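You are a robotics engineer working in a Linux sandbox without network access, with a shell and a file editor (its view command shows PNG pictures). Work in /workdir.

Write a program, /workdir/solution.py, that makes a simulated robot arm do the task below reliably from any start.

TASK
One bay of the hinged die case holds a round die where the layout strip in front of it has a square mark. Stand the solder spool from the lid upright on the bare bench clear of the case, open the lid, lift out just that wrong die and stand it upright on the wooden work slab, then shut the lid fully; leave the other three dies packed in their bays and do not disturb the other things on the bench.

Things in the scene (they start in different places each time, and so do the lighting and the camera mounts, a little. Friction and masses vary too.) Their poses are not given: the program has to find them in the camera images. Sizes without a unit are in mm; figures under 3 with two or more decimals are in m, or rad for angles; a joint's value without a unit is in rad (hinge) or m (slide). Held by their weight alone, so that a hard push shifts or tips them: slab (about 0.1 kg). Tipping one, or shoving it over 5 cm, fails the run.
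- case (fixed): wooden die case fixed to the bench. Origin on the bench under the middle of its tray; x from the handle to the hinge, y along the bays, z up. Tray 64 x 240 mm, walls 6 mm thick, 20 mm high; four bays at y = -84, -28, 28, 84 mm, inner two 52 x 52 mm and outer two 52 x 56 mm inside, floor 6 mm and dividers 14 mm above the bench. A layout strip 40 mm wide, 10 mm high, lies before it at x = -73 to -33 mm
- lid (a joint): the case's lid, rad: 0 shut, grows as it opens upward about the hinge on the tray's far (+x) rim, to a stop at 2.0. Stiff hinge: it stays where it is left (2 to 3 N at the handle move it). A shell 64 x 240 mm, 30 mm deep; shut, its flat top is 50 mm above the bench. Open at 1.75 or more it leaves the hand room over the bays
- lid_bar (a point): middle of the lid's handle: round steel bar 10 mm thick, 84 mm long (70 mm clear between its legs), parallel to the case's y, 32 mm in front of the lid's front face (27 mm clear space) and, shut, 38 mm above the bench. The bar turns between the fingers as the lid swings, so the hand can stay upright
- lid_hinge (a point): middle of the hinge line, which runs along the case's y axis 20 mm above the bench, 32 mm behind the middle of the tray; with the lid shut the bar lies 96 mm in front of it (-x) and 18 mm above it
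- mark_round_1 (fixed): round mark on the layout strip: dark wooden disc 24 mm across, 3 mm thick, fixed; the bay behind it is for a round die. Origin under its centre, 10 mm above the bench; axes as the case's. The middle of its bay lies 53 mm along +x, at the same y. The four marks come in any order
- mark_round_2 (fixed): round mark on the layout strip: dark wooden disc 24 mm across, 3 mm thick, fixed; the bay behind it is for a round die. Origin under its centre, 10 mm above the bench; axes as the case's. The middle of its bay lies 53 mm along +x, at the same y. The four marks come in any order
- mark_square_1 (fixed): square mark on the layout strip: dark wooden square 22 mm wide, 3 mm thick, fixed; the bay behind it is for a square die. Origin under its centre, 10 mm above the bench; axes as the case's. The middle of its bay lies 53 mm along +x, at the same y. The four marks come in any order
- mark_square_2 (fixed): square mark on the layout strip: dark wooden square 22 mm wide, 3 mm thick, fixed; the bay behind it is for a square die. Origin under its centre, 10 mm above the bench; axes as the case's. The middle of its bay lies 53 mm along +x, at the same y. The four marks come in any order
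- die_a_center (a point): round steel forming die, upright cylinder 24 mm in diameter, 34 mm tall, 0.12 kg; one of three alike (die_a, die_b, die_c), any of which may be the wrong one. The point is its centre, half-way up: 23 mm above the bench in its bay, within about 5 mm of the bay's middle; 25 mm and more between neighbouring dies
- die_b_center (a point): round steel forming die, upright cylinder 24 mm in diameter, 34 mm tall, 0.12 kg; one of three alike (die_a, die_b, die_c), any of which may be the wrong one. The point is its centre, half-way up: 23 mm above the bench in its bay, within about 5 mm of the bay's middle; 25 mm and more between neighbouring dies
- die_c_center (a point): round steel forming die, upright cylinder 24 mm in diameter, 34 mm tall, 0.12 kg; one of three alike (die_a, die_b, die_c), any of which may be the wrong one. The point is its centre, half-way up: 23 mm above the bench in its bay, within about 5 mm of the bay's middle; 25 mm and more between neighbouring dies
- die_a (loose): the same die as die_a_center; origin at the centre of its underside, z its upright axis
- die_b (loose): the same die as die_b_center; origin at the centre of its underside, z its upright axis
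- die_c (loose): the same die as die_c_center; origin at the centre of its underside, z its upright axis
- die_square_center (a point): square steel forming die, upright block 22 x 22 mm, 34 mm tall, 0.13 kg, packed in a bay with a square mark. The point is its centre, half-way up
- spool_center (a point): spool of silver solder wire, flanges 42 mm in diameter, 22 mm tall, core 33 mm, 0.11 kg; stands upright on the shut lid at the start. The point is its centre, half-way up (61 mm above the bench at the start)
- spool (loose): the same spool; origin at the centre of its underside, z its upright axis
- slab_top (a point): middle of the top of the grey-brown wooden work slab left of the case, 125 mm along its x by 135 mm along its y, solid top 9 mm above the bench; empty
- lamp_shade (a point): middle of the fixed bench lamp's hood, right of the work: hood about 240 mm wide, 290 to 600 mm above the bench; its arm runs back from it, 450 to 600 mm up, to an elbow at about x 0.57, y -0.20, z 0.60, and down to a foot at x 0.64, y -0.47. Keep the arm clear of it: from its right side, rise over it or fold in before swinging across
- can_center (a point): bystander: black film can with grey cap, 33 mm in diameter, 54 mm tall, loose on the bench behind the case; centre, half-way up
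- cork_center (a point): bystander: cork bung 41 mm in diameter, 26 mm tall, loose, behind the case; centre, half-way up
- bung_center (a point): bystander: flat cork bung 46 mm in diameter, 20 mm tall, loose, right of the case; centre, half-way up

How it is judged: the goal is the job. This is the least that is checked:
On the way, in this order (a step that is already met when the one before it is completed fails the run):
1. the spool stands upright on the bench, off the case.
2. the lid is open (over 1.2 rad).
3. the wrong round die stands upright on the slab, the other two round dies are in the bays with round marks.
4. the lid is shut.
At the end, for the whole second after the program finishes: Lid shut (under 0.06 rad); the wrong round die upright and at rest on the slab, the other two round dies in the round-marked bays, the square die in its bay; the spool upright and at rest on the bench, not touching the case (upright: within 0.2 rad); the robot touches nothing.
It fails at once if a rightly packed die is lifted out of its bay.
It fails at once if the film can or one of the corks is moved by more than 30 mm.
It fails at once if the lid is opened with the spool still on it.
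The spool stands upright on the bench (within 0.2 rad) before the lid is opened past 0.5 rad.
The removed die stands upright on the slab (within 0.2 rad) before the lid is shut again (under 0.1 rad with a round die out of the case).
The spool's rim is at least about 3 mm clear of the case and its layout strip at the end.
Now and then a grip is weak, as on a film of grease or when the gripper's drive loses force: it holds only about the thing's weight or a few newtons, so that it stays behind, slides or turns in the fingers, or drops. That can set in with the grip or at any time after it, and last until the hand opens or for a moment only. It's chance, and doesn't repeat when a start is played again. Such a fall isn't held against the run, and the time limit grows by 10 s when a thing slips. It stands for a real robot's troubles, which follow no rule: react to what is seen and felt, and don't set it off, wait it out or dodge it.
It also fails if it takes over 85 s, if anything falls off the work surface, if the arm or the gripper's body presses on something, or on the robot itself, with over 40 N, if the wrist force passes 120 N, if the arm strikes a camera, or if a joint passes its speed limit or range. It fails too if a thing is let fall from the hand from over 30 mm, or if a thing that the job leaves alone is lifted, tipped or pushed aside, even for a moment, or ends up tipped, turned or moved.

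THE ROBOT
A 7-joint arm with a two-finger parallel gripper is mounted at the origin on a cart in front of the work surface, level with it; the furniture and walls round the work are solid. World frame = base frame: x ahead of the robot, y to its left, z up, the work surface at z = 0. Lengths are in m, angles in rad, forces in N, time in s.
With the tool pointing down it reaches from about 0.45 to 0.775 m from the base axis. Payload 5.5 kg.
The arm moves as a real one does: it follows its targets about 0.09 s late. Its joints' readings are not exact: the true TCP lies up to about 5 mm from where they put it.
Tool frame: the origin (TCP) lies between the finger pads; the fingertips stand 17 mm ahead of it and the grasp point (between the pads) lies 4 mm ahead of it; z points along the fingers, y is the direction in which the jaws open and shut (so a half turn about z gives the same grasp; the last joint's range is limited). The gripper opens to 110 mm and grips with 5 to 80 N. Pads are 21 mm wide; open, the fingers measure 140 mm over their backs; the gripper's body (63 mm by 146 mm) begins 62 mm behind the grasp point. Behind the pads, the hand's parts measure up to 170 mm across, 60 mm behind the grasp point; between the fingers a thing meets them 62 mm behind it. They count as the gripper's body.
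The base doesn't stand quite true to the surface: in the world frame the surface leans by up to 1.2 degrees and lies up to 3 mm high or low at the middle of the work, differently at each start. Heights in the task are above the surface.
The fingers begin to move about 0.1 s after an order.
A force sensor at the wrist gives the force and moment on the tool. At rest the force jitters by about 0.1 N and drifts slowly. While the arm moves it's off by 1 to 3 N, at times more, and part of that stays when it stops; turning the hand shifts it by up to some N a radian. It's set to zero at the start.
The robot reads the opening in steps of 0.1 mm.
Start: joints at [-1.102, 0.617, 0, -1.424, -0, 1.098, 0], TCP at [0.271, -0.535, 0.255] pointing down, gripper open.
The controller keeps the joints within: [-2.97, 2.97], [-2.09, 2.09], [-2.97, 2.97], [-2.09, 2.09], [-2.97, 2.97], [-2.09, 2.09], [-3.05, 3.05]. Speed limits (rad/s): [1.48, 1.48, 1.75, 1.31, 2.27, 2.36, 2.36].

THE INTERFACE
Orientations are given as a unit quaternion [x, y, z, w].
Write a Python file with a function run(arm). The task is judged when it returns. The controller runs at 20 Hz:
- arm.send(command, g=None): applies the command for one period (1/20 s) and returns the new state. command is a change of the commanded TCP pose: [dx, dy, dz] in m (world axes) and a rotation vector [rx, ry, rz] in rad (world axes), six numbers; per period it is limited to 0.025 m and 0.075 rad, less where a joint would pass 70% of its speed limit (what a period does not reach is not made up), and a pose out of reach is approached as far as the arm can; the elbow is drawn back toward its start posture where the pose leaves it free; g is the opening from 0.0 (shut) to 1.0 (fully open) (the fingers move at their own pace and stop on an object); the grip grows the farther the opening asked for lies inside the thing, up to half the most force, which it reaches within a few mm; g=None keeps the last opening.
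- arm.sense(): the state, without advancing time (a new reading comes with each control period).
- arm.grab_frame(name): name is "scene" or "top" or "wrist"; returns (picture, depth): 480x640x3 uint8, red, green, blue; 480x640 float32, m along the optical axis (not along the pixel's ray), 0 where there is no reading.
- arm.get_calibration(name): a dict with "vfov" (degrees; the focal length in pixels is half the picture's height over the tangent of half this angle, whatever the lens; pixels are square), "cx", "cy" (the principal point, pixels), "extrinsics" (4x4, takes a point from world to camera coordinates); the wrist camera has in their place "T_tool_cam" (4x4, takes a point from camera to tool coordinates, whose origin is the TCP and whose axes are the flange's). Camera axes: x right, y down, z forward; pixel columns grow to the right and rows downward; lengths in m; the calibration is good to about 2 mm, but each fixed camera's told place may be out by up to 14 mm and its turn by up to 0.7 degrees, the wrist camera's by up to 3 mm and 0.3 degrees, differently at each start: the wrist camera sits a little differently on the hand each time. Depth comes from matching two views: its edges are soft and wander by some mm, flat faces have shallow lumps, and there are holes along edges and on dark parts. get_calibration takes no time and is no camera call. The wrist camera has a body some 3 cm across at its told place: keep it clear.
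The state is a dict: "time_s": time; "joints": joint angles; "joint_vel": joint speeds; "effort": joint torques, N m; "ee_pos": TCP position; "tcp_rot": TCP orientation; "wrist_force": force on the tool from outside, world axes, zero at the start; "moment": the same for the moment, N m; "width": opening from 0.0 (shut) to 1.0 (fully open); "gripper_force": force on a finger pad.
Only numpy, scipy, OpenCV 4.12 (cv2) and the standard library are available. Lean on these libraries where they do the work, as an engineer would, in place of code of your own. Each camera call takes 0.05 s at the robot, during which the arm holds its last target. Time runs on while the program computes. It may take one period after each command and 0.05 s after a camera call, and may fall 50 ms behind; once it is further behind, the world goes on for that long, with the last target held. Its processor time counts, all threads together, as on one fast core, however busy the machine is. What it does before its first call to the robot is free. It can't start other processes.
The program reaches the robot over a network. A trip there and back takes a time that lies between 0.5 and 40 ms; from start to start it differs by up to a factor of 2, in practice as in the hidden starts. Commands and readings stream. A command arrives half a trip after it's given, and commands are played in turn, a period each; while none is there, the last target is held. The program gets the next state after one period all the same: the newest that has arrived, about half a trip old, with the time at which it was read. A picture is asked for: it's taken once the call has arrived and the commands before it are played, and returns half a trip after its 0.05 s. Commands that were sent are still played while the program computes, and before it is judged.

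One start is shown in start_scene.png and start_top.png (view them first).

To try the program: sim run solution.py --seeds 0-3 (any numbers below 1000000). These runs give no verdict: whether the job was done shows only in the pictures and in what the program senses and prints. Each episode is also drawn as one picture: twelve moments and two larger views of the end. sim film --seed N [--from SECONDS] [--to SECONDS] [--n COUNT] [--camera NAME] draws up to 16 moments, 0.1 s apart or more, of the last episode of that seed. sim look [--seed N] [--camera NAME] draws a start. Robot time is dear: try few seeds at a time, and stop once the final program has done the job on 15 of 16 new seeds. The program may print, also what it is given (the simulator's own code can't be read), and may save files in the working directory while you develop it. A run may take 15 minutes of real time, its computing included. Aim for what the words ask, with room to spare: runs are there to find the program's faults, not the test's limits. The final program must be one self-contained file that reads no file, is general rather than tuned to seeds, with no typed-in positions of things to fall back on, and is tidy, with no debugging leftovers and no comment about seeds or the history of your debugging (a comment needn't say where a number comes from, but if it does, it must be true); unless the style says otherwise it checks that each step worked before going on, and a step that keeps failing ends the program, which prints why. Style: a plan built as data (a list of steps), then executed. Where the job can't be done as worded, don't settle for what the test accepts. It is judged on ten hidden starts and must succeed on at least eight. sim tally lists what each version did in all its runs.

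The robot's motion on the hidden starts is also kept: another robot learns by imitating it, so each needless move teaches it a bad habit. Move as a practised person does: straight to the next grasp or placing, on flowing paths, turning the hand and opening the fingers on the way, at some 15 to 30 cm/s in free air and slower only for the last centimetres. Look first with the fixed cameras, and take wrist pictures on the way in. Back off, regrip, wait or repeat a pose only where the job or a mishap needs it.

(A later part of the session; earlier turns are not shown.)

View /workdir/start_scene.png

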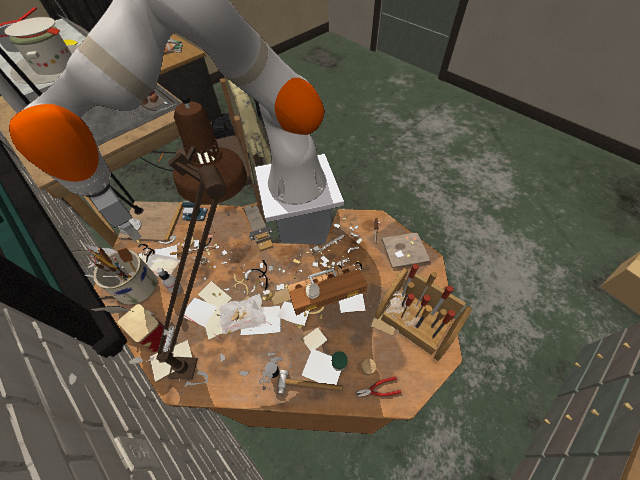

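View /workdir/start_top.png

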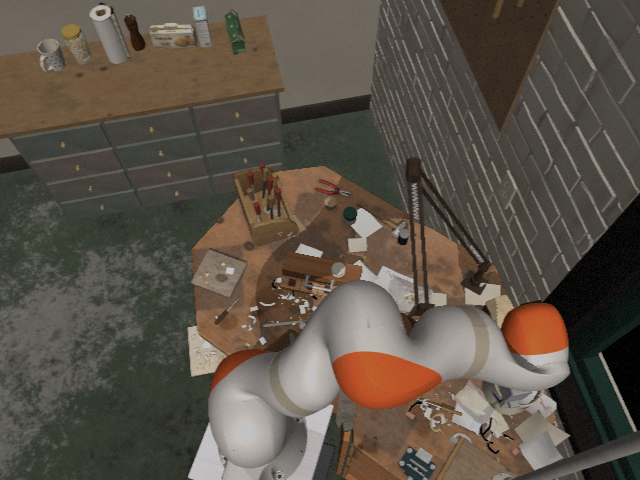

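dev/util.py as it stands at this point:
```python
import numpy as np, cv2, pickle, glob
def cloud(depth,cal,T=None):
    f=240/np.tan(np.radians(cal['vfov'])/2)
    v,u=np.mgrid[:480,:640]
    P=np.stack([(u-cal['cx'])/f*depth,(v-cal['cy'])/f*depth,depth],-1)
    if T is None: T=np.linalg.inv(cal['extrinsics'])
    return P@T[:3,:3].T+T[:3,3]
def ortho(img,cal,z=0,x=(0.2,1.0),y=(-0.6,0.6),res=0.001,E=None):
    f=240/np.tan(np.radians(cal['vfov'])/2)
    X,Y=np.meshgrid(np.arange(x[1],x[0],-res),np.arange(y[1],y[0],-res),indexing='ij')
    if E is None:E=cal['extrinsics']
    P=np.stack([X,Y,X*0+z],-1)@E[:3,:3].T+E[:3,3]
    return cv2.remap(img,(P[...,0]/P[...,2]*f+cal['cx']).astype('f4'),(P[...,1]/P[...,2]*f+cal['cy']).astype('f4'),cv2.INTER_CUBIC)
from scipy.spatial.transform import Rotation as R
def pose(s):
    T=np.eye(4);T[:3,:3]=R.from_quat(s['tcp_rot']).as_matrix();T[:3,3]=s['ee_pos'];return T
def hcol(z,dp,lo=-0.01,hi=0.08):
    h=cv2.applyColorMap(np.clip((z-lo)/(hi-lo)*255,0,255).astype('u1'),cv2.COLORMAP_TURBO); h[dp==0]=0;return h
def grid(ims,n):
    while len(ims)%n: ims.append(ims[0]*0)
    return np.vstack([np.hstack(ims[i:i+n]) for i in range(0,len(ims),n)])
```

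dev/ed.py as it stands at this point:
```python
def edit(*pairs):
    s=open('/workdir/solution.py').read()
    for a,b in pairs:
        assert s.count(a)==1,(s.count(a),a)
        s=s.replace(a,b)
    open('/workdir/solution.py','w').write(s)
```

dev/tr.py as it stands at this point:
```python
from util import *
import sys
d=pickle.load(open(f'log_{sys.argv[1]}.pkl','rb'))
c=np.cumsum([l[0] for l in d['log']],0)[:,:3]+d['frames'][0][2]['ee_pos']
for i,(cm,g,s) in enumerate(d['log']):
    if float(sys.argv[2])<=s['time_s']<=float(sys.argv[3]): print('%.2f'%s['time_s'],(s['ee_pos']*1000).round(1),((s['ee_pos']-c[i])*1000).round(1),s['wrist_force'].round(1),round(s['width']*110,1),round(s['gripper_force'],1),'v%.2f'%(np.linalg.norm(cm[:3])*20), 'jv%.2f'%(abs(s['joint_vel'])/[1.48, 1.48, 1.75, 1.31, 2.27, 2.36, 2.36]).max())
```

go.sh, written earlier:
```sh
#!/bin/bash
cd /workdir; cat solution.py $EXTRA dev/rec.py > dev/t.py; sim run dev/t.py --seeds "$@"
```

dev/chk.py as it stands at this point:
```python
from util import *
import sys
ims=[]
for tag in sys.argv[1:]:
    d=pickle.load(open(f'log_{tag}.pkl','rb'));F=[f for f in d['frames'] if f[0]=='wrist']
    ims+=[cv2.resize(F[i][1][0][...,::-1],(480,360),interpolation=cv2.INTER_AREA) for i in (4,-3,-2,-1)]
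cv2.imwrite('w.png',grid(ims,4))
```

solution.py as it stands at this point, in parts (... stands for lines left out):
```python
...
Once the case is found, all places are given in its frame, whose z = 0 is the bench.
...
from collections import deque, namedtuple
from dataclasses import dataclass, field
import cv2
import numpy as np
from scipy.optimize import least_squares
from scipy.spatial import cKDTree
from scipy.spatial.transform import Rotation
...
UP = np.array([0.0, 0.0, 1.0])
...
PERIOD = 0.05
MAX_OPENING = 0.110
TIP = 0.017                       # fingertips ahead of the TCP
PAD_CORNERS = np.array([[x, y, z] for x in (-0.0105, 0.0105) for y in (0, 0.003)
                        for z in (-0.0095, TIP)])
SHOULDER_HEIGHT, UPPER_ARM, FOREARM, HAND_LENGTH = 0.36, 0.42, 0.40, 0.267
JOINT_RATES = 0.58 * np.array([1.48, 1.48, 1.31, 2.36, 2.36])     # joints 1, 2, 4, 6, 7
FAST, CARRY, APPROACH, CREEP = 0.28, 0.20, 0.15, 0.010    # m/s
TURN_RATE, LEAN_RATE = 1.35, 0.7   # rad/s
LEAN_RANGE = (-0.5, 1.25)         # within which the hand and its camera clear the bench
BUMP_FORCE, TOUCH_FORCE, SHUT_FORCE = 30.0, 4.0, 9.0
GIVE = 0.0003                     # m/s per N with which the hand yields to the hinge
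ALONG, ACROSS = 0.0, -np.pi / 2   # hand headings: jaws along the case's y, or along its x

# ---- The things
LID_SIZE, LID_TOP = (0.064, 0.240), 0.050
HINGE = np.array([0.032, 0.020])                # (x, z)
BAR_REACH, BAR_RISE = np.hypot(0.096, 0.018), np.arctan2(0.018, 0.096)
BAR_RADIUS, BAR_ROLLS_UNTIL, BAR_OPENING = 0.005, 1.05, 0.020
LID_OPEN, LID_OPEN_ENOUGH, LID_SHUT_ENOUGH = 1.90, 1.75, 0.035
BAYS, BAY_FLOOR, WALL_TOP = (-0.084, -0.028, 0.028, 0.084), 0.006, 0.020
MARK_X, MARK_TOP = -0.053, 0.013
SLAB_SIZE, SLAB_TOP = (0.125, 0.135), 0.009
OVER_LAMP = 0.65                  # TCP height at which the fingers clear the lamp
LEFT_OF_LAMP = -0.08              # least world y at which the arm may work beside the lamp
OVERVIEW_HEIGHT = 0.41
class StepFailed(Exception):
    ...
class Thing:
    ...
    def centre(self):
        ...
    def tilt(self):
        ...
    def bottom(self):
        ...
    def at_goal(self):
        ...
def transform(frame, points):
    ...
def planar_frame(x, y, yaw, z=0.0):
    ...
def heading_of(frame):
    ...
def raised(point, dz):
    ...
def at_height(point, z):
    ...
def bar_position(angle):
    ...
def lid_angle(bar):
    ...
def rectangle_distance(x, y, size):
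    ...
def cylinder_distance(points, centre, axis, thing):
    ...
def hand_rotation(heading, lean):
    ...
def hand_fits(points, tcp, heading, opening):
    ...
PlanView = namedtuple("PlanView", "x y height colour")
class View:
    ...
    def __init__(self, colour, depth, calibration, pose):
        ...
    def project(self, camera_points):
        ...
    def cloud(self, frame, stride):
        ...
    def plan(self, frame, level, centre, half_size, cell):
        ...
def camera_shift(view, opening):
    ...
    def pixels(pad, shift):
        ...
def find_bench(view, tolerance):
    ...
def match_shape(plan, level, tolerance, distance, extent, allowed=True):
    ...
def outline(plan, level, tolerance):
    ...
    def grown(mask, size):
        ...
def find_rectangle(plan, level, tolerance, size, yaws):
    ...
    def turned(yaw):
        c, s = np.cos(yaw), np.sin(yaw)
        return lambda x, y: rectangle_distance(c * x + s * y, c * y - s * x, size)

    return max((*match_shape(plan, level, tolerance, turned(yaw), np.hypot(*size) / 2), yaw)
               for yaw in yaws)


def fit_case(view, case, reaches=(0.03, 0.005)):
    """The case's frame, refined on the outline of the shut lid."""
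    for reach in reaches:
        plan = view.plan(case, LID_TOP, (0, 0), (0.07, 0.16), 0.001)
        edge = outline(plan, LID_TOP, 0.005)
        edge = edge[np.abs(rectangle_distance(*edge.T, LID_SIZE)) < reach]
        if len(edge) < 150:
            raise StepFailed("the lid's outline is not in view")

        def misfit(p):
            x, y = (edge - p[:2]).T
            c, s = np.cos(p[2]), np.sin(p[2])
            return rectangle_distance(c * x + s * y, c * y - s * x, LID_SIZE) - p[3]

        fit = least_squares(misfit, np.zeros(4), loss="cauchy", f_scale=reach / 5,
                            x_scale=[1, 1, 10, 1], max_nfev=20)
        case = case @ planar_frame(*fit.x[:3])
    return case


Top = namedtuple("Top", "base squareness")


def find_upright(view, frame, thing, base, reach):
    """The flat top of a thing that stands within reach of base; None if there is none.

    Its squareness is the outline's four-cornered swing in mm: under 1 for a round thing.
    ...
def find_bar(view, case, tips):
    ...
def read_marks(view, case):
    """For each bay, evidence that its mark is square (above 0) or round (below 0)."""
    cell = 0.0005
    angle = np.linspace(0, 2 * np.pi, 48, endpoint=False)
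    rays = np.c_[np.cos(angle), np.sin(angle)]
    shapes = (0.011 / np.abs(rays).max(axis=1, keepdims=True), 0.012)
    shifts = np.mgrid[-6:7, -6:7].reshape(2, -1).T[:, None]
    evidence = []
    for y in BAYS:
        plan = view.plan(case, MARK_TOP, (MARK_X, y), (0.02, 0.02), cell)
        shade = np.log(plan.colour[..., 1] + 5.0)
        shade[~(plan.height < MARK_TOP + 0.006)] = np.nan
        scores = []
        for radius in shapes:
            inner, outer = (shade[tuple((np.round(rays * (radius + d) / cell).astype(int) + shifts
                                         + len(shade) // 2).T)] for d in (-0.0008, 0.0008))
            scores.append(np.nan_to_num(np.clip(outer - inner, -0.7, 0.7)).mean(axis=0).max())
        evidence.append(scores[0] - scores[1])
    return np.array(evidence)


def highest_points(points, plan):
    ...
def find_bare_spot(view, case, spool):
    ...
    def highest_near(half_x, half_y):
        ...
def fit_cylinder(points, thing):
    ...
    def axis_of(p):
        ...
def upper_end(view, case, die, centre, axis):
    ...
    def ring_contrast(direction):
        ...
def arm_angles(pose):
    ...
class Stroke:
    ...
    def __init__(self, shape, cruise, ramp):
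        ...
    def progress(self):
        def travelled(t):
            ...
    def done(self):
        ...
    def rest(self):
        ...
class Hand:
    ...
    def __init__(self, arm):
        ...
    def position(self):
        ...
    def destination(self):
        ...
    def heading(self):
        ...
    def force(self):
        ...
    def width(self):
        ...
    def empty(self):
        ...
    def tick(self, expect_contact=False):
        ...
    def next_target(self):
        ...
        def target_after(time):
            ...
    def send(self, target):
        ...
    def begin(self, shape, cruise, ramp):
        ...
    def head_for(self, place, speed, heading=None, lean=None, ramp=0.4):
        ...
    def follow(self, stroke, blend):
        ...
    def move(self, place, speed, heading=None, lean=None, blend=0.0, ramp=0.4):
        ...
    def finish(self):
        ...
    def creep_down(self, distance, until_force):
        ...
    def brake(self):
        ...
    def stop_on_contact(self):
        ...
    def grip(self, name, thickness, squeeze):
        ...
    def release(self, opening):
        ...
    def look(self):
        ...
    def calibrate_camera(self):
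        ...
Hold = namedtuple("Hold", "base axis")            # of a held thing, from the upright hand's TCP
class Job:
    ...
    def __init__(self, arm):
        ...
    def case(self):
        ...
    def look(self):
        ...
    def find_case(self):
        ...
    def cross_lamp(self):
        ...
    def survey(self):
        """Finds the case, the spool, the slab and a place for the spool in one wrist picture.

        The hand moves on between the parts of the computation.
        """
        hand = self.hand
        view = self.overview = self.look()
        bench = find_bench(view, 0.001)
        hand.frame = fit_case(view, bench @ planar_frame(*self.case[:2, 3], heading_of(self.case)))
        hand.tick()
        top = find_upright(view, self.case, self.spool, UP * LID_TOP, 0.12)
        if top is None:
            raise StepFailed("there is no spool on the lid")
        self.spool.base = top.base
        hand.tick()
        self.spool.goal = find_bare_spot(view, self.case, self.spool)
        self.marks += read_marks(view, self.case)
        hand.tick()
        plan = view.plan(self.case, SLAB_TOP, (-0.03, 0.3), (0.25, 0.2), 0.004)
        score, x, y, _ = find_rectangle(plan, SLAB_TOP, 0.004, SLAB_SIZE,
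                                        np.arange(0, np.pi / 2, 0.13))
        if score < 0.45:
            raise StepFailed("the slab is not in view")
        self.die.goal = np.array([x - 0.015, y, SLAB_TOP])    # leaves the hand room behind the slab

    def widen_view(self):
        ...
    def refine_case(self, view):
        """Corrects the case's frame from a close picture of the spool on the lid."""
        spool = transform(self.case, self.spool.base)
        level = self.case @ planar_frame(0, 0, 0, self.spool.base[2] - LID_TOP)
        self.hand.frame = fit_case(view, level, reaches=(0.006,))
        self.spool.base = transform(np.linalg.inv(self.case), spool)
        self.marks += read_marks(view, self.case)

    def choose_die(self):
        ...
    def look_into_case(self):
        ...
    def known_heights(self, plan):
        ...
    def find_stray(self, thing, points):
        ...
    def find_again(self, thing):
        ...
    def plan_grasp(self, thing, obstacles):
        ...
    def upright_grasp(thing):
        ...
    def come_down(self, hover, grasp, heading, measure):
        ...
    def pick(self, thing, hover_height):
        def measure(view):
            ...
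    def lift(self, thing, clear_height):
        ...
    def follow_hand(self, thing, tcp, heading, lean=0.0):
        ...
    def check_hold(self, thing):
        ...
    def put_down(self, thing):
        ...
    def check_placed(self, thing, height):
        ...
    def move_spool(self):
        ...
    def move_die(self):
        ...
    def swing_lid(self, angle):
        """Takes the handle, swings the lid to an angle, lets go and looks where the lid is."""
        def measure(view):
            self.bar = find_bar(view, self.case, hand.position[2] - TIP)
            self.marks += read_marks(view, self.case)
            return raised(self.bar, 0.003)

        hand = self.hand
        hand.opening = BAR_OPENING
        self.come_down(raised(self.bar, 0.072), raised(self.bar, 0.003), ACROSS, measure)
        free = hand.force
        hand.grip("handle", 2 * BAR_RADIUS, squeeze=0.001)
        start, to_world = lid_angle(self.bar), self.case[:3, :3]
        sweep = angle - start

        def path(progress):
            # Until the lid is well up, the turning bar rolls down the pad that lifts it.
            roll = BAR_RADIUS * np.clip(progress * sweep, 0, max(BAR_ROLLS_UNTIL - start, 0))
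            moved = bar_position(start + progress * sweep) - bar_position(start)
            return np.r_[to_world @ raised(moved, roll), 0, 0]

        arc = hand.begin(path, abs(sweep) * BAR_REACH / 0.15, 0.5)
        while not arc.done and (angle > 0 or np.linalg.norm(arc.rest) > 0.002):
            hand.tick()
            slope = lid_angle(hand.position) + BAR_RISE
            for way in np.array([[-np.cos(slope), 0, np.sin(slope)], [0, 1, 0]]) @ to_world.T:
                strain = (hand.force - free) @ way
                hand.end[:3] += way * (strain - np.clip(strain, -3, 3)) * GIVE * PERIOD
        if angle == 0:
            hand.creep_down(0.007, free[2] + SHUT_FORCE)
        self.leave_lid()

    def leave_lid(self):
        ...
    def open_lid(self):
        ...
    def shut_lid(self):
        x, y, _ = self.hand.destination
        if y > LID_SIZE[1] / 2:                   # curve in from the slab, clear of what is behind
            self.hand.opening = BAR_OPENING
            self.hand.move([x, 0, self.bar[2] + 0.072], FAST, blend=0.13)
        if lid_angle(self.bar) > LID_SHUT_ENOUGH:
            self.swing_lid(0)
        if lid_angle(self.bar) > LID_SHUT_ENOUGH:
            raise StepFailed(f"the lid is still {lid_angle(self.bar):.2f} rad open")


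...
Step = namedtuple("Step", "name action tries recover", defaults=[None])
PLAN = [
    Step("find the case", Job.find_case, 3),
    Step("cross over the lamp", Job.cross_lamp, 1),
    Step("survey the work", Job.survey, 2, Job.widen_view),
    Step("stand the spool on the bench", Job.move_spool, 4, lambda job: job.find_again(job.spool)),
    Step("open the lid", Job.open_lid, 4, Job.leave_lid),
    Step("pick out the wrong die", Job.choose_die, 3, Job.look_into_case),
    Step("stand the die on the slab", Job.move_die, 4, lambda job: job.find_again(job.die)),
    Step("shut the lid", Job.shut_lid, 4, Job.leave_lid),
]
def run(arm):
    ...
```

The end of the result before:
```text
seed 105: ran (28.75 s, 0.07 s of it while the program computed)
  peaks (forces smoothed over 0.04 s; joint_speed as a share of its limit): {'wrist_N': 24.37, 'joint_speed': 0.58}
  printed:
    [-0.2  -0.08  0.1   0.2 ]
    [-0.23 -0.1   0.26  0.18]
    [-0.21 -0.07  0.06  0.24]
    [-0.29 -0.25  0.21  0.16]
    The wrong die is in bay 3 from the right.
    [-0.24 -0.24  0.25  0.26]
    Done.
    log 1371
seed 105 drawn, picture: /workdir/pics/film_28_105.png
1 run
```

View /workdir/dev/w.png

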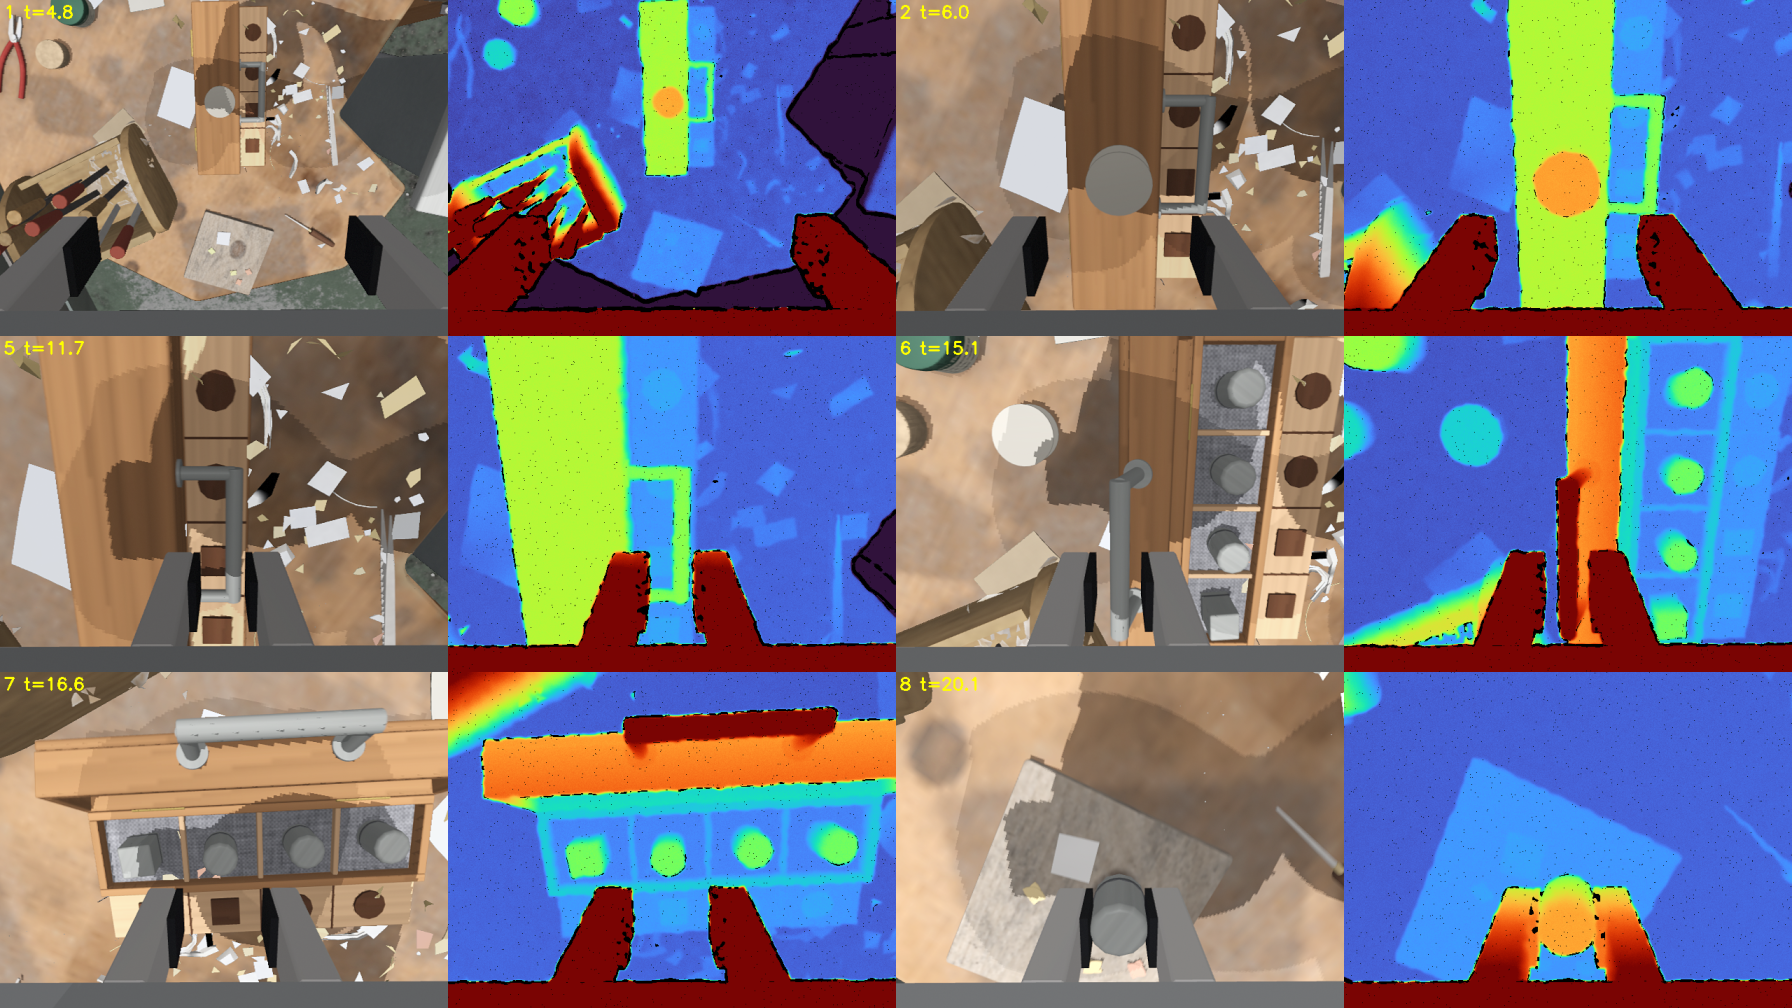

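```bash
cd /workdir/dev; cat > off2.py <<'E'
import sys;sys.path.insert(0,'..')
from util import *
from solution import *
rng=np.random.default_rng(0)
for f in sorted(glob.glob('log_*.pkl')):
    d=pickle.load(open(f,'rb'));c=d['cal']['wrist'];M=c['T_tool_cam'].copy();M[:3,3]+=camera_shift(View(*d['frames'][1][1],c,c['T_tool_cam']),.11)
    fr=d['frames'][0][1];cs=d['cal']['scene'];v=View(*fr,cs,np.linalg.inv(cs['extrinsics']))
    r=find_rectangle(v.plan(find_bench(v,.003), LID_TOP, (0.6, 0.05), (0.3, 0.4), 0.004), LID_TOP, 0.012, LID_SIZE, np.arange(-1, 1, 0.06))
    a,b=[View(*f[1],c,pose(f[2])@M) for f in d['frames'][2:4]]
    B=find_bench(a,.001);c0=fit_case(a,B@planar_frame(*r[1:]))
    dd=lambda c1:(np.linalg.inv(c0)@c1)[:2,3]*1e3
    e0=np.array([dd(fit_case(a,B@planar_frame(*(r[1:]+rng.uniform(-1,1,3)*[.012,.012,.03])))) for k in range(12)])
    lv=c0@planar_frame(0,0,0,np.median((lambda P:P[(abs(P[:,0])<.025)&(abs(P[:,1])<.1)&(abs(P[:,2]-.05)<.008),2])(b.cloud(c0,2)))-.05)
    e=np.array([dd(fit_case(b,lv@planar_frame(*rng.normal(size=3)*[.001,.001,.003]),reaches=(0.006,))) for k in range(12)])
    print(f,round(r[0],2),'coarse err',dd(B@planar_frame(*r[1:])).round(0),'overview spread',abs(e0).max(0).round(1),'refine',e.min(0).round(1),e.max(0).round(1))
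E
python3 off2.py; python3 - <<'E'
from ed import edit
s=open('../solution.py').read()
a=s.index('def fit_case');b=s.index('Top = namedtuple')
edit((s[a:b],'''def fit_case(view, case, reaches=(0.03, 0.006)):
    """The case's frame, refined on the outline of the shut lid within each reach in turn.

    Its place along the bays changes only if an end of the lid is in view.
    """
    half_x, half_y = np.array(LID_SIZE) / 2
    for reach in reaches:
        plan = view.plan(case, LID_TOP, (0, 0), (0.07, 0.16), 0.001)
        x, y = outline(plan, LID_TOP, 0.005).T
        side = (np.abs(np.abs(x) - half_x) < reach) & (np.abs(y) < half_y - reach)
        if min(np.sum(side & (x > 0)), np.sum(side & (x < 0))) < 40:
            raise StepFailed("the lid's outline is not in view")
        shift, yaw, half_width = least_squares(
            lambda p: np.abs(x[side] - p[0] + p[1] * y[side]) - p[2], [0, 0, half_x],
            loss="cauchy", f_scale=reach / 6, x_scale=[1, 10, 1]).x
        x, y = transform(np.linalg.inv(planar_frame(shift, 0, yaw)), np.c_[x, y, 0 * x]).T[:2]
        beyond = np.abs(y) - (half_y + half_width - half_x)
        end = (np.abs(x) < half_x - 0.008) & (np.abs(beyond) < reach)
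        slide = np.median((beyond * np.sign(y))[end]) if end.sum() > 30 else 0
        case = case @ planar_frame(shift, 0, yaw) @ planar_frame(0, slide, 0)
    return case


'''),
("self.bar[2] + 0.072], FAST, blend=0.13)","self.bar[2] + 0.072], FAST, blend=0.11)"))
E
echo; python3 off2.py
```

```text
log_0924.pkl 0.77 coarse err [-7.  8.] overview spread [0.1 0.2] refine [0.4 0.3] [0.5 0.6]
log_1371.pkl 0.81 coarse err [-2. -7.] overview spread [0.1 0.1] refine [-0.6 -7.2] [-0.5 14.5]
log_1455.pkl 0.78 coarse err [-6.  5.] overview spread [0.  0.2] refine [-1.2 -1.2] [-1.1 -0.9]
log_3552.pkl 0.8 coarse err [ 5. -8.] overview spread [0.1 0.3] refine [0.2 0.2] [0.3 0.8]
log_5056.pkl 0.83 coarse err [11. -3.] overview spread [0.1 0.2] refine [-0.3 -1.2] [-0.2 -0.9]
log_6768.pkl 0.83 coarse err [-1.  9.] overview spread [0.1 0.3] refine [ 0.3 -0.1] [0.4 0.3]
log_7411.pkl 0.8 coarse err [-8. -2.] overview spread [0.1 0.1] refine [ 1.8 -2.5] [ 1.9 -2.2]
log_7758.pkl 0.83 coarse err [5. 1.] overview spread [0.1 0.2] refine [-1.3 -0. ] [-1.2  0.1]
log_7971.pkl 0.81 coarse err [ 5. 17.] overview spread [0.  0.8] refine [-1.3 -1. ] [-1.2 -0.7]
log_8703.pkl 0.82 coarse err [-1. 15.] overview spread [0.1 0.3] refine [-0.1 -1.7] [ 0.1 -1.4]
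log_8782.pkl 0.82 coarse err [18. -5.] overview spread [0.1 0.1] refine [-0.5 -1.4] [-0.4 -1.1]
log_8966.pkl 0.8 coarse err [-5.  2.] overview spread [0.  0.6] refine [-0.7 -1.2] [-0.7 -1. ]
log_9446.pkl 0.82 coarse err [ 7. -3.] overview spread [0.  0.2] refine [-0.9 -1.6] [-0.8 -1.3]

log_0924.pkl 0.77 coarse err [-7.  9.] overview spread [0.1 0.6] refine [0.4 0.2] [0.5 0.9]
log_1371.pkl 0.81 coarse err [-2. -7.] overview spread [0.1 0.6] refine [-0.6 -0.8] [-0.5  1.4]
log_1455.pkl 0.78 coarse err [-6.  5.] overview spread [0.  0.5] refine [-1.3 -2. ] [-1.2 -1.4]
log_3552.pkl 0.8 coarse err [ 5. -8.] overview spread [0.1 0.7] refine [ 0.2 -2.9] [0.3 0.8]
log_5056.pkl 0.83 coarse err [11. -4.] overview spread [0.  0.8] refine [-0.3 -2.1] [-0.2 -1.3]
log_6768.pkl 0.83 coarse err [-1.  9.] overview spread [0.1 0.6] refine [ 0.4 -0.3] [0.5 0.5]
log_7411.pkl 0.8 coarse err [-8. -2.] overview spread [0.1 0.3] refine [ 1.8 -2.5] [ 2.  -1.9]
log_7758.pkl 0.83 coarse err [5. 1.] overview spread [0.1 0.9] refine [-1.2 -0.8] [-1.1  0. ]
log_7971.pkl 0.81 coarse err [ 5. 18.] overview spread [0.1 0.9] refine [-1.2 -1.2] [-1.1 -0.3]
log_8703.pkl 0.82 coarse err [-1. 15.] overview spread [0.1 0.6] refine [-0.1 -1.5] [ 0.  -0.8]
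Traceback (most recent call last):
  File "/workdir/dev/off2.py", line 12, in <module>
    e0=np.array([dd(fit_case(a,B@planar_frame(*(r[1:]+rng.uniform(-1,1,3)*[.012,.012,.03])))) for k in range(12)])
                    ~~~~~~~~^^^^^^^^^^^^^^^^^^^^^^^^^^^^^^^^^^^^^^^^^^^^^^^^^^^^^^^^^^^^^^^^
  File "/workdir/dev/../solution.py", line 290, in fit_case
    raise StepFailed("the lid's outline is not in view")
solution.StepFailed: the lid's outline is not in view
```

```bash
cd /workdir/dev; python3 - <<'E'
from ed import edit
s=open('../solution.py').read()
a=s.index('def fit_case');b=s.index('Top = namedtuple')
edit((s[a:b],'''def fit_case(view, case, reach=0.007):
    """The case's frame, refined on the outline of the shut lid, which must lie within reach.

    Its place along the bays changes only if an end of the lid is in view.
    """
    half_x, half_y = np.array(LID_SIZE) / 2
    x, y = outline(view.plan(case, LID_TOP, (0, 0), (0.05, 0.14), 0.001), LID_TOP, 0.005).T
    side = (np.abs(np.abs(x) - half_x) < reach) & (np.abs(y) < half_y - reach)
    if min(np.sum(side & (x > 0)), np.sum(side & (x < 0))) < 40:
        raise StepFailed("the lid's outline is not in view")
    shift, yaw, half_width = least_squares(
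        lambda p: np.abs(x[side] - p[0] + p[1] * y[side]) - p[2], [0, 0, half_x],
        loss="cauchy", f_scale=0.001, x_scale=[1, 10, 1]).x
    x, y = transform(np.linalg.inv(planar_frame(shift, 0, yaw)), np.c_[x, y, 0 * x]).T[:2]
    beyond = np.abs(y) - (half_y + half_width - half_x)
    end = (np.abs(x) < half_x - 0.008) & (np.abs(beyond) < reach)
    slide = np.median((beyond * np.sign(y))[end]) if end.sum() > 30 else 0
    return case @ planar_frame(shift, 0, yaw) @ planar_frame(0, slide, 0)


def locate_case(view, guess):
    """The case's frame on the bench, from a guess that is good to a few centimetres."""
    guess = find_bench(view, 0.001) @ planar_frame(*guess[:2, 3], heading_of(guess))
    plan = view.plan(guess, LID_TOP, (0, 0), (0.10, 0.19), 0.002)
    _, x, y, yaw = find_rectangle(plan, LID_TOP, 0.005, LID_SIZE, np.linspace(-0.09, 0.09, 7))
    return fit_case(view, guess @ planar_frame(x, y, yaw))


'''),
('''        bench = find_bench(view, 0.001)
        hand.frame = fit_case(view, bench @ planar_frame(*self.case[:2, 3], heading_of(self.case)))
''','''        hand.frame = locate_case(view, self.case)
'''),
("fit_case(view, level, reaches=(0.006,))","fit_case(view, level)"),
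("np.mgrid[-6:7, -6:7]","np.mgrid[-8:9, -8:9]"),
)
E
sed -i 's/fit_case(a,B@planar_frame/locate_case(a,planar_frame/g; s/,reaches=(0.006,)//; s/\[.012,.012,.03\]/[.02,.02,.04]/' off2.py
cat >> off2.py <<'E'
    c1=fit_case(b,lv);print('     marks',read_marks(a,c0).round(2),read_marks(b,c1).round(2))
E
python3 off2.py; cd ..; awk 'length>100' solution.py; sim run solution.py --seeds 200-207
```

```text
log_0924.pkl 0.77 coarse err [-7.  9.] overview spread [0.1 0.7] refine [0.4 0.9] [0.5 1.4]
     marks [-0.19  0.03  0.05 -0.15] [-0.21  0.17  0.25 -0.32]
log_1371.pkl 0.81 coarse err [-2. -7.] overview spread [0.1 0.7] refine [-0.6 -0.8] [-0.5  1.4]
     marks [-0.18 -0.07  0.1   0.2 ] [-0.23 -0.09  0.27  0.17]
log_1455.pkl 0.78 coarse err [-6.  4.] overview spread [0.2 0.7] refine [-1.2 -2. ] [-1.2 -1.4]
     marks [ 0.24 -0.07 -0.12  0.22] [ 0.34 -0.06 -0.23  0.13]
log_3552.pkl 0.8 coarse err [ 5. -9.] overview spread [0.1 0.2] refine [ 0.3 -2.9] [0.4 0.8]
     marks [-0.17  0.07  0.12 -0.19] [-0.22  0.13  0.27 -0.2 ]
log_5056.pkl 0.83 coarse err [11. -3.] overview spread [0.2 0.4] refine [-0.2 -1.7] [-0.2 -1. ]
     marks [-0.19 -0.08  0.06  0.23] [-0.26 -0.19  0.14  0.23]
log_6768.pkl 0.83 coarse err [-1.  9.] overview spread [0.2 0.7] refine [ 0.4 -0.9] [0.5 0. ]
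     marks [ 0.16  0.05 -0.08 -0.18] [ 0.27  0.16 -0.22 -0.31]
log_7411.pkl 0.8 coarse err [-8. -2.] overview spread [0.1 0.6] refine [ 1.9 -2.8] [ 2.  -2.1]
     marks [-0.12  0.06 -0.12  0.19] [-0.09  0.12 -0.09  0.07]
log_7758.pkl 0.83 coarse err [5. 2.] overview spread [0.2 1.1] refine [-1.3  0. ] [-1.2  0.6]
     marks [-0.17 -0.08  0.06  0.23] [ 0.   -0.11  0.36  0.29]
log_7971.pkl 0.81 coarse err [ 5. 17.] overview spread [0.2 0.8] refine [-1.2 -2. ] [-1.1 -1.2]
     marks [ 0.26  0.07 -0.11 -0.22] [ 0.    0.22 -0.2  -0.25]
log_8703.pkl 0.82 coarse err [-1. 14.] overview spread [0.1 0.7] refine [-0.1 -2.1] [ 0.1 -1.6]
     marks [ 0.24 -0.07  0.04 -0.2 ] [ 0.   -0.15  0.17 -0.27]
log_8782.pkl 0.82 coarse err [18. -5.] overview spread [0.1 0.5] refine [-0.4 -1. ] [-0.3 -0.2]
     marks [-0.2  -0.06  0.06  0.2 ] [ 0.   -0.16  0.18  0.28]
log_8966.pkl 0.8 coarse err [-5.  2.] overview spread [0.1 0.3] refine [-0.7 -1.3] [-0.7 -0.6]
     marks [ 0.28 -0.1  -0.08  0.2 ] [ 0.17 -0.13 -0.23  0.18]
log_9446.pkl 0.82 coarse err [ 7. -3.] overview spread [0.1 0.5] refine [-0.8 -1.7] [-0.7 -1. ]
     marks [-0.22 -0.08  0.06  0.17] [-0.27 -0.08  0.19  0.1 ]
seed 200: ran (29.29 s)
  peaks (forces smoothed over 0.04 s; joint_speed as a share of its limit): {'wrist_N': 25.48, 'joint_speed': 0.58}
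  printed:
    The wrong die is in bay 2 from the right.
    Done.
seed 201: ran (28.74 s)
  peaks (forces smoothed over 0.04 s; joint_speed as a share of its limit): {'wrist_N': 35.49, 'joint_speed': 0.58}
  printed:
    The wrong die is in bay 4 from the right.
    Done.
seed 202: ran (28.7 s)
  peaks (forces smoothed over 0.04 s; joint_speed as a share of its limit): {'wrist_N': 28.47, 'joint_speed': 0.58}
  printed:
    The wrong die is in bay 1 from the right.
    Done.
seed 203: ran (29.84 s)
  peaks (forces smoothed over 0.04 s; joint_speed as a share of its limit): {'wrist_N': 31.26, 'joint_speed': 0.58}
  printed:
    The wrong die is in bay 1 from the right.
    Done.
seed 204: ran (28.93 s)
  peaks (forces smoothed over 0.04 s; joint_speed as a share of its limit): {'wrist_N': 29.93, 'joint_speed': 0.58}
  printed:
    The wrong die is in bay 4 from the right.
    Done.
seed 205: ran (30.7 s)
  peaks (forces smoothed over 0.04 s; joint_speed as a share of its limit): {'wrist_N': 51.13, 'joint_speed': 0.58}
  printed:
    12.9 s, open the lid: the hand ran into something
    The wrong die is in bay 4 from the right.
    Done.
seed 206: ran (29.5 s)
  peaks (forces smoothed over 0.04 s; joint_speed as a share of its limit): {'wrist_N': 23.34, 'joint_speed': 0.58}
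  printed:
    The wrong die is in bay 3 from the right.
    Done.
seed 207: ran (29.15 s)
  peaks (forces smoothed over 0.04 s; joint_speed as a share of its limit): {'wrist_N': 28.42, 'joint_speed': 0.58}
  printed:
    The wrong die is in bay 2 from the right.
    Done.
seed 200 drawn, picture: /workdir/pics/film_36_200.png
seed 201 drawn, picture: /workdir/pics/film_36_201.png
seed 202 drawn, picture: /workdir/pics/film_36_202.png
seed 203 drawn, picture: /workdir/pics/film_36_203.png
seed 204 drawn, picture: /workdir/pics/film_36_204.png
seed 205 drawn, picture: /workdir/pics/film_36_205.png
seed 206 drawn, picture: /workdir/pics/film_36_206.png
seed 207 drawn, picture: /workdir/pics/film_36_207.png
8 run
```

```bash
cd /workdir; sim film --seed 205 --from 11.9 --to 13.4 --n 16 --camera wrist | tee dev/o2.txt; cp $(grep -o '/workdir.*png' dev/o2.txt) dev/w.png; cd dev; ./go.sh 205 | tee out.txt;  python3 tr.py $(grep -o 'log [0-9]*' out.txt | cut -c5-) 11.9 14.2
```

View /workdir/dev/w.png

```text
picture: /workdir/pics/part_1_205.png
seed 205: ran (30.87 s, 0.07 s of it while the program computed)
  peaks (forces smoothed over 0.04 s; joint_speed as a share of its limit): {'wrist_N': 50.37, 'joint_speed': 0.58}
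  printed:
    13.1 s, open the lid: the hand ran into something
    The wrong die is in bay 4 from the right.
    Done.
    log 5107
seed 205 drawn, picture: /workdir/pics/film_37_205.png
1 run
11.94 [467.  -34.6  47.6] [-0.1 -0.   4.7] [-0.4 -0.4 -1.3] 20.0 0.0 v0.04 jv0.11
11.99 [467.  -34.6  44.7] [-0.1  0.   2.6] [-0.1 -0.4 -0.9] 20.0 0.0 v0.02 jv0.07
12.04 [467.  -34.6  43. ] [-0.1  0.   1.1] [-0.4 -0.5 -0.5] 20.0 0.0 v0.00 jv0.04
12.09 [467.  -34.5  42.2] [-0.1  0.   0.3] [-0.2 -0.4 -0.4] 20.0 0.0 v0.00 jv0.02
12.14 [467.1 -34.5  42. ] [-0.   0.   0.1] [ 0.1 -0.3 -0.1] 20.0 0.0 v0.00 jv0.00
12.19 [467.1 -34.6  41.9] [-0. -0.  0.] [-0.1 -0.3  0.2] 20.0 0.0 v0.00 jv0.00
12.24 [467.1 -34.5  41.9] [-0.  0. -0.] [-0.3 -0.6  0.3] 13.7 0.0 v0.00 jv0.00
12.29 [467.3 -34.5  41.9] [0.2 0.  0. ] [ 8.9  2.9 -3.4] 10.8 4.7 v0.00 jv0.01
12.34 [467.8 -34.4  42. ] [0.7 0.1 0.1] [ 8.2  2.5 -4.6] 9.7 8.8 v0.00 jv0.00
12.39 [467.8 -34.4  42. ] [0.7 0.2 0.1] [ 8.  2. -5.] 9.4 18.3 v0.00 jv0.00
12.44 [467.8 -34.4  42. ] [0.7 0.2 0. ] [ 8.   2.  -5.1] 9.4 19.5 v0.00 jv0.00
12.49 [467.8 -34.4  42.1] [ 0.5  0.1 -0.3] [ 7.5  1.7 -5.3] 9.4 19.6 v0.01 jv0.00
12.54 [467.9 -34.4  42.3] [ 0.3  0.1 -1.2] [ 7.4  1.8 -5.8] 9.4 19.6 v0.02 jv0.01
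12.59 [468.  -34.3  43.1] [-0.   0.  -2.6] [ 7.1  1.8 -6.7] 9.4 19.6 v0.04 jv0.03
12.64 [468.3 -34.2  44.6] [-0.5 -0.1 -4.3] [ 7.1  2.1 -7.2] 9.4 19.6 v0.07 jv0.05
12.69 [468.8 -34.1  47.1] [-1.2 -0.2 -6.2] [ 6.9  2.8 -7.9] 9.4 19.6 v0.09 jv0.08
12.74 [469.8 -33.9  50.7] [-2.  -0.3 -8. ] [ 7.4  3.3 -8.4] 9.4 19.6 v0.11 jv0.11
12.79 [471.2 -33.6  55.3] [-3.  -0.5 -9.6] [ 8.   3.2 -9.1] 9.4 19.6 v0.13 jv0.13
12.84 [473.3 -33.1  60.9] [ -4.   -0.7 -10.7] [  9.5   5.1 -10.9] 9.4 19.8 v0.15 jv0.14
12.89 [476.2 -32.5  67.2] [ -4.9  -0.9 -11.2] [ 12.6   6.6 -13.7] 9.4 20.0 v0.16 jv0.15
12.94 [479.8 -31.6  73.8] [ -5.6  -1.  -11. ] [ 18.3   9.7 -17.6] 9.4 20.3 v0.16 jv0.16
12.99 [484.1 -30.6  80.4] [ -6.1  -1.1 -10.5] [ 24.8  12.2 -26.2] 9.4 20.9 v0.16 jv0.19
13.04 [489.1 -29.5  86.6] [-6.6 -1.2 -9.8] [ 32.9  14.3 -37.6] 9.4 21.7 v0.16 jv0.22
13.09 [493.6 -28.4  91.6] [4.6 1.1 5. ] [ 28.9  11.2 -19.3] 9.4 19.6 v0.24 jv0.10
13.14 [492.9 -28.5  90.4] [3.8 1.  3.8] [ 9.7  3.8 -5.8] 9.4 19.5 v0.00 jv0.08
13.19 [490.8 -29.   88. ] [1.7 0.4 1.4] [ 7.6  2.  -5.3] 9.4 19.6 v0.00 jv0.04
13.24 [489.5 -29.3  87. ] [0.4 0.1 0.4] [-0.9 -1.1 -0.6] 15.6 0.0 v0.00 jv0.02
13.29 [489.1 -29.4  86.7] [ 0.   0.  -0.1] [-0.4 -0.6 -0.1] 18.4 0.0 v0.00 jv0.01
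13.34 [489.  -29.4  86.8] [-0.   0.1 -1.3] [-0.1 -0.4 -0.3] 19.4 0.0 v0.03 jv0.01
13.39 [489.  -29.4  87.5] [-0.   0.1 -3.6] [-0.  -0.1 -0.9] 19.7 0.0 v0.06 jv0.04
13.44 [488.9 -29.5  89.6] [-0.1  0.1 -6.8] [-0.2 -0.  -1.6] 19.9 0.0 v0.10 jv0.08
13.49 [488.8 -29.5  93.5] [ -0.1   0.1 -10. ] [-0.1 -0.5 -2.3] 20.0 0.0 v0.14 jv0.13
13.54 [488.8 -29.6  99.2] [ -0.    0.1 -12.4] [-0.1 -0.7 -1.2] 20.0 0.0 v0.16 jv0.18
13.59 [488.8 -29.6 106.4] [  0.    0.1 -13.4] [-0.1 -0.3 -0.1] 20.0 0.0 v0.16 jv0.21
13.64 [488.8 -29.6 114.2] [  0.1   0.1 -12.6] [-0.2 -0.7  0.7] 20.0 0.0 v0.14 jv0.21
13.74 [489.  -29.7 125.5] [ 0.3  0.  -6.6] [-0.1 -0.2 -0.3] 20.0 0.0 v0.11 jv0.09
13.79 [488.8 -29.7 129.2] [ 0.1  0.  -6.3] [ 0.  -0.2  0.1] 20.0 0.0 v0.07 jv0.10
13.84 [488.7 -29.8 132.9] [ 0.1  0.  -4.5] [-0.5 -1.1  1.4] 20.0 0.0 v0.04 jv0.09
13.89 [488.8 -29.8 135.6] [ 0.  0. -3.] [-0.3 -0.8  1. ] 20.0 0.0 v0.03 jv0.06
13.94 [488.8 -29.8 137.5] [-0.   0.  -2.8] [-0.1 -0.9  0.5] 20.0 0.0 v0.03 jv0.04
13.99 [488.8 -29.8 139.2] [-0.1  0.  -3.1] [-0.6 -0.7 -0.1] 20.0 0.0 v0.04 jv0.04
14.04 [488.9 -29.8 141. ] [-0.2  0.  -3.2] [-0.3 -0.9  0.2] 20.0 0.0 v0.04 jv0.04
14.09 [489.1 -29.8 142.9] [-0.2  0.  -2.4] [ 0.1 -0.8  0.5] 20.0 0.0 v0.02 jv0.04
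14.14 [489.3 -29.8 144.4] [-0.2  0.  -0.7] [-0.1 -0.7  0.9] 20.0 0.0 v0.01 jv0.02
14.19 [489.5 -29.8 144.8] [-0.2  0.   1.7] [-0.1 -0.9  1.2] 20.0 0.0 v0.04 jv0.01
```

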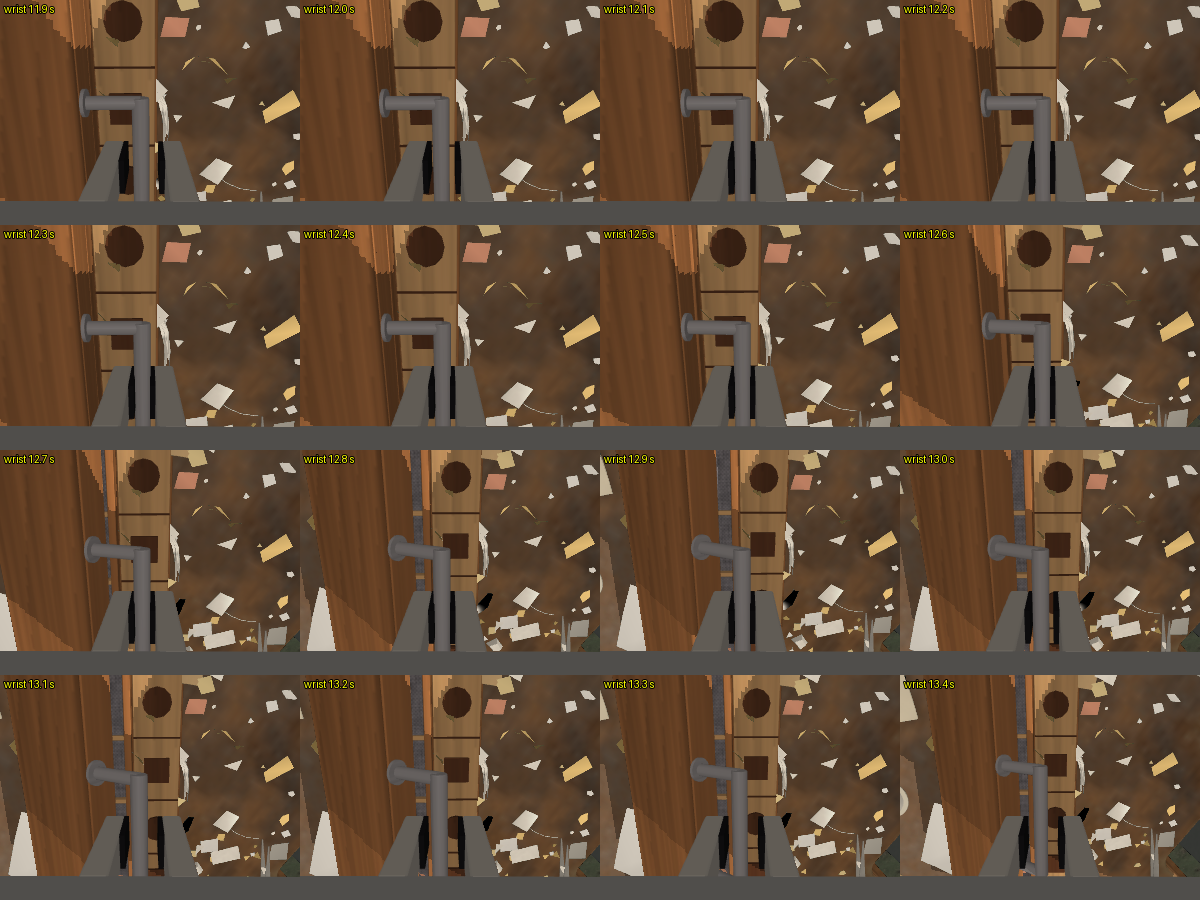

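```bash
cd /workdir/dev; python3 - <<'E'
from ed import edit
edit(('''        sweep = angle - start

''','''        sweep = angle - start
        # The pad that pushes must bear the side load, or the bar rolls the wrong way and binds.
        off_centre = (hand.force - free) @ to_world[:, 0] / SIDE_STIFFNESS
        hand.head_for(hand.destination + [off_centre + np.copysign(0.0004, sweep), 0, 0], APPROACH,
                      ramp=0.1)

'''),
("GIVE = 0.0003 ","SIDE_STIFFNESS = 9000.0           # N/m of the hand against the handle\nGIVE = 0.0004 "),
("np.clip(strain, -3, 3)","np.clip(strain, -2, 3)"))
E
cat > lidf.py <<'E'
from util import *
import sys
for tag in sys.argv[1:]:
    d=pickle.load(open(f'log_{tag}.pkl','rb'));S=[l[2] for l in d['log']]
    idx=np.array([i for i,s in enumerate(S) if s['gripper_force']>3 and s['width']<.12])
    for seg in np.split(idx,np.nonzero(np.diff(idx)>5)[0]+1):
        f0=S[seg[0]-4]['wrist_force'];print(tag,' '.join('%d'%round(np.linalg.norm(S[i]['wrist_force']-f0)*np.sign(S[i]['wrist_force'][0]-f0[0])) for i in seg))
E
python3 lidf.py 8782 6768 7971 7411 1371; for s in 205 1 104; do ./go.sh $s; done | tee out.txt;python3 lidf.py $(grep -o 'log [0-9]*' out.txt | cut -c5-)
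```

```text
8782 4 4 4 5 5 6 8 8 7 7 -6 -7 -8 -10 -13 -15 -17 -18 -20 -19 -14 -9 -11 -10 -10 -7 -8 -8 -8 -7 -5 -7 -5 -5 -6 -5 -5 -5 -5
8782 2 2 2 3 4 4 5 6 7 9 12 12 10 10 8 8 10 8 8 7 8 8 8 8 8 8 7 7 7 7 7 7 7 7 7 7 20 -34 -17 -8
6768 1 1 1 3 4 5 7 7 8 8 -6 -6 -5 -5 -6 -7 -7 -7 -7 -8 -9 -12 -14 -13 -12 -8 -8 -7 -6 -7 -6 -6 -5 -5 -6 -5 -5 -5 -5
6768 -2 -2 -2 -3 5 5 7 6 6 7 10 14 11 8 7 8 8 8 8 8 8 7 8 7 7 7 6 7 7 6 5 6 6 5 6 6 6 6 6 -7 -7 -8 -19 -30 -16 -9
7971 4 4 4 5 6 6 8 8 8 6 -6 -6 -6 -8 -10 -13 -15 -16 -17 -16 -15 -16 -12 -10 -10 -10 -9 -6 -8 -6 -5 -5 -6 -4 -5 -5 -5 -5 -6
7971 1 1 1 3 3 4 5 6 7 8 11 11 10 10 9 8 7 8 7 8 8 7 7 7 7 7 8 7 7 7 6 6 6 6 6 6 6 6 -6 -6 -9 -27 -36 -20 -12
7411 2 2 2 4 5 6 7 8 8 6 -7 -6 -6 -7 -8 -8 -11 -12 -12 -12 -12 -15 -14 -13 -10 -8 -8 -8 -6 -5 -6 -6 -6 -4 -5 -4 -5 -5 -5
7411 3 4 4 4 4 5 5 6 8 11 14 12 11 8 8 9 6 7 6 6 7 6 7 7 5 6 6 6 6 5 6 5 6 6 6 6 6 6 -6 -6 -7 -7 -19 -31 -16 -8
1371 3 3 3 5 5 6 8 8 7 7 -7 -6 -6 -6 -6 -7 -7 -7 -7 -8 -8 -12 -8 -10 -7 -7 -6 -5 -6 -5 -4 -4 -4 -4 -3 -3 -4 -4 -5
1371 -3 -3 -3 -4 6 7 8 8 5 6 9 11 9 6 6 6 5 6 5 5 4 5 5 6 7 6 5 5 5 5 5 5 5 5 5 5 5 5 5 -6 -6 -10 -22 -10 -4
seed 205: ran (28.9 s, 0.06 s of it while the program computed)
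  peaks (forces smoothed over 0.04 s; joint_speed as a share of its limit): {'wrist_N': 23.39, 'joint_speed': 0.58}
  printed:
    The wrong die is in bay 4 from the right.
    Done.
    log 5107
seed 205 drawn, picture: /workdir/pics/film_38_205.png
1 run
seed 1: ran (28.56 s, 0.07 s of it while the program computed)
  peaks (forces smoothed over 0.04 s; joint_speed as a share of its limit): {'wrist_N': 26.59, 'joint_speed': 0.58}
  printed:
    The wrong die is in bay 4 from the right.
    Done.
    log 9446
seed 1 drawn, picture: /workdir/pics/film_39_1.png
1 run
seed 104: ran (29.07 s, 0.07 s of it while the program computed)
  peaks (forces smoothed over 0.04 s; joint_speed as a share of its limit): {'wrist_N': 30.76, 'joint_speed': 0.58}
  printed:
    The wrong die is in bay 2 from the right.
    Done.
    log 2981
seed 104 drawn, picture: /workdir/pics/film_40_104.png
1 run
5107 6 7 7 7 6 4 -5 -6 -7 -6 -7 -7 -8 -9 -9 -10 -10 -11 -10 -10 -10 -10 -12 -13 -12 -11 -9 -7 -7 -6 -6 -5 -6 -5 -5 -4 -4 -5 -5 -5
5107 2 2 2 3 4 4 5 5 7 8 11 10 9 10 8 8 7 7 7 8 6 6 7 6 8 7 6 6 6 6 5 5 5 5 6 6 14 -30 -12 -2
9446 6 5 5 5 4 -4 -6 -6 -6 -7 -8 -8 -10 -10 -10 -10 -11 -11 -10 -9 -9 -11 -8 -10 -7 -7 -6 -8 -6 -4 -4 -4 -4 -4 -5 -4 -4 -5 -5
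9446 -3 -3 -3 4 5 5 6 6 6 8 11 11 7 9 8 8 6 6 6 6 6 5 6 6 6 7 5 5 5 5 6 5 6 5 5 5 5 5 5 -21 -31 -16 -8
2981 1 1 1 3 -4 -4 -6 -5 -6 -7 -7 -7 -8 -9 -10 -11 -11 -10 -10 -8 -8 -11 -12 -9 -7 -9 -6 -7 -8 -6 -6 -5 -5 -3 -4 -4 -5 -5 -5
2981 2 2 2 3 4 4 5 7 7 8 10 13 11 9 10 8 7 7 7 8 6 6 6 5 6 6 5 6 6 6 5 5 5 6 6 13 -37 -12 3
```

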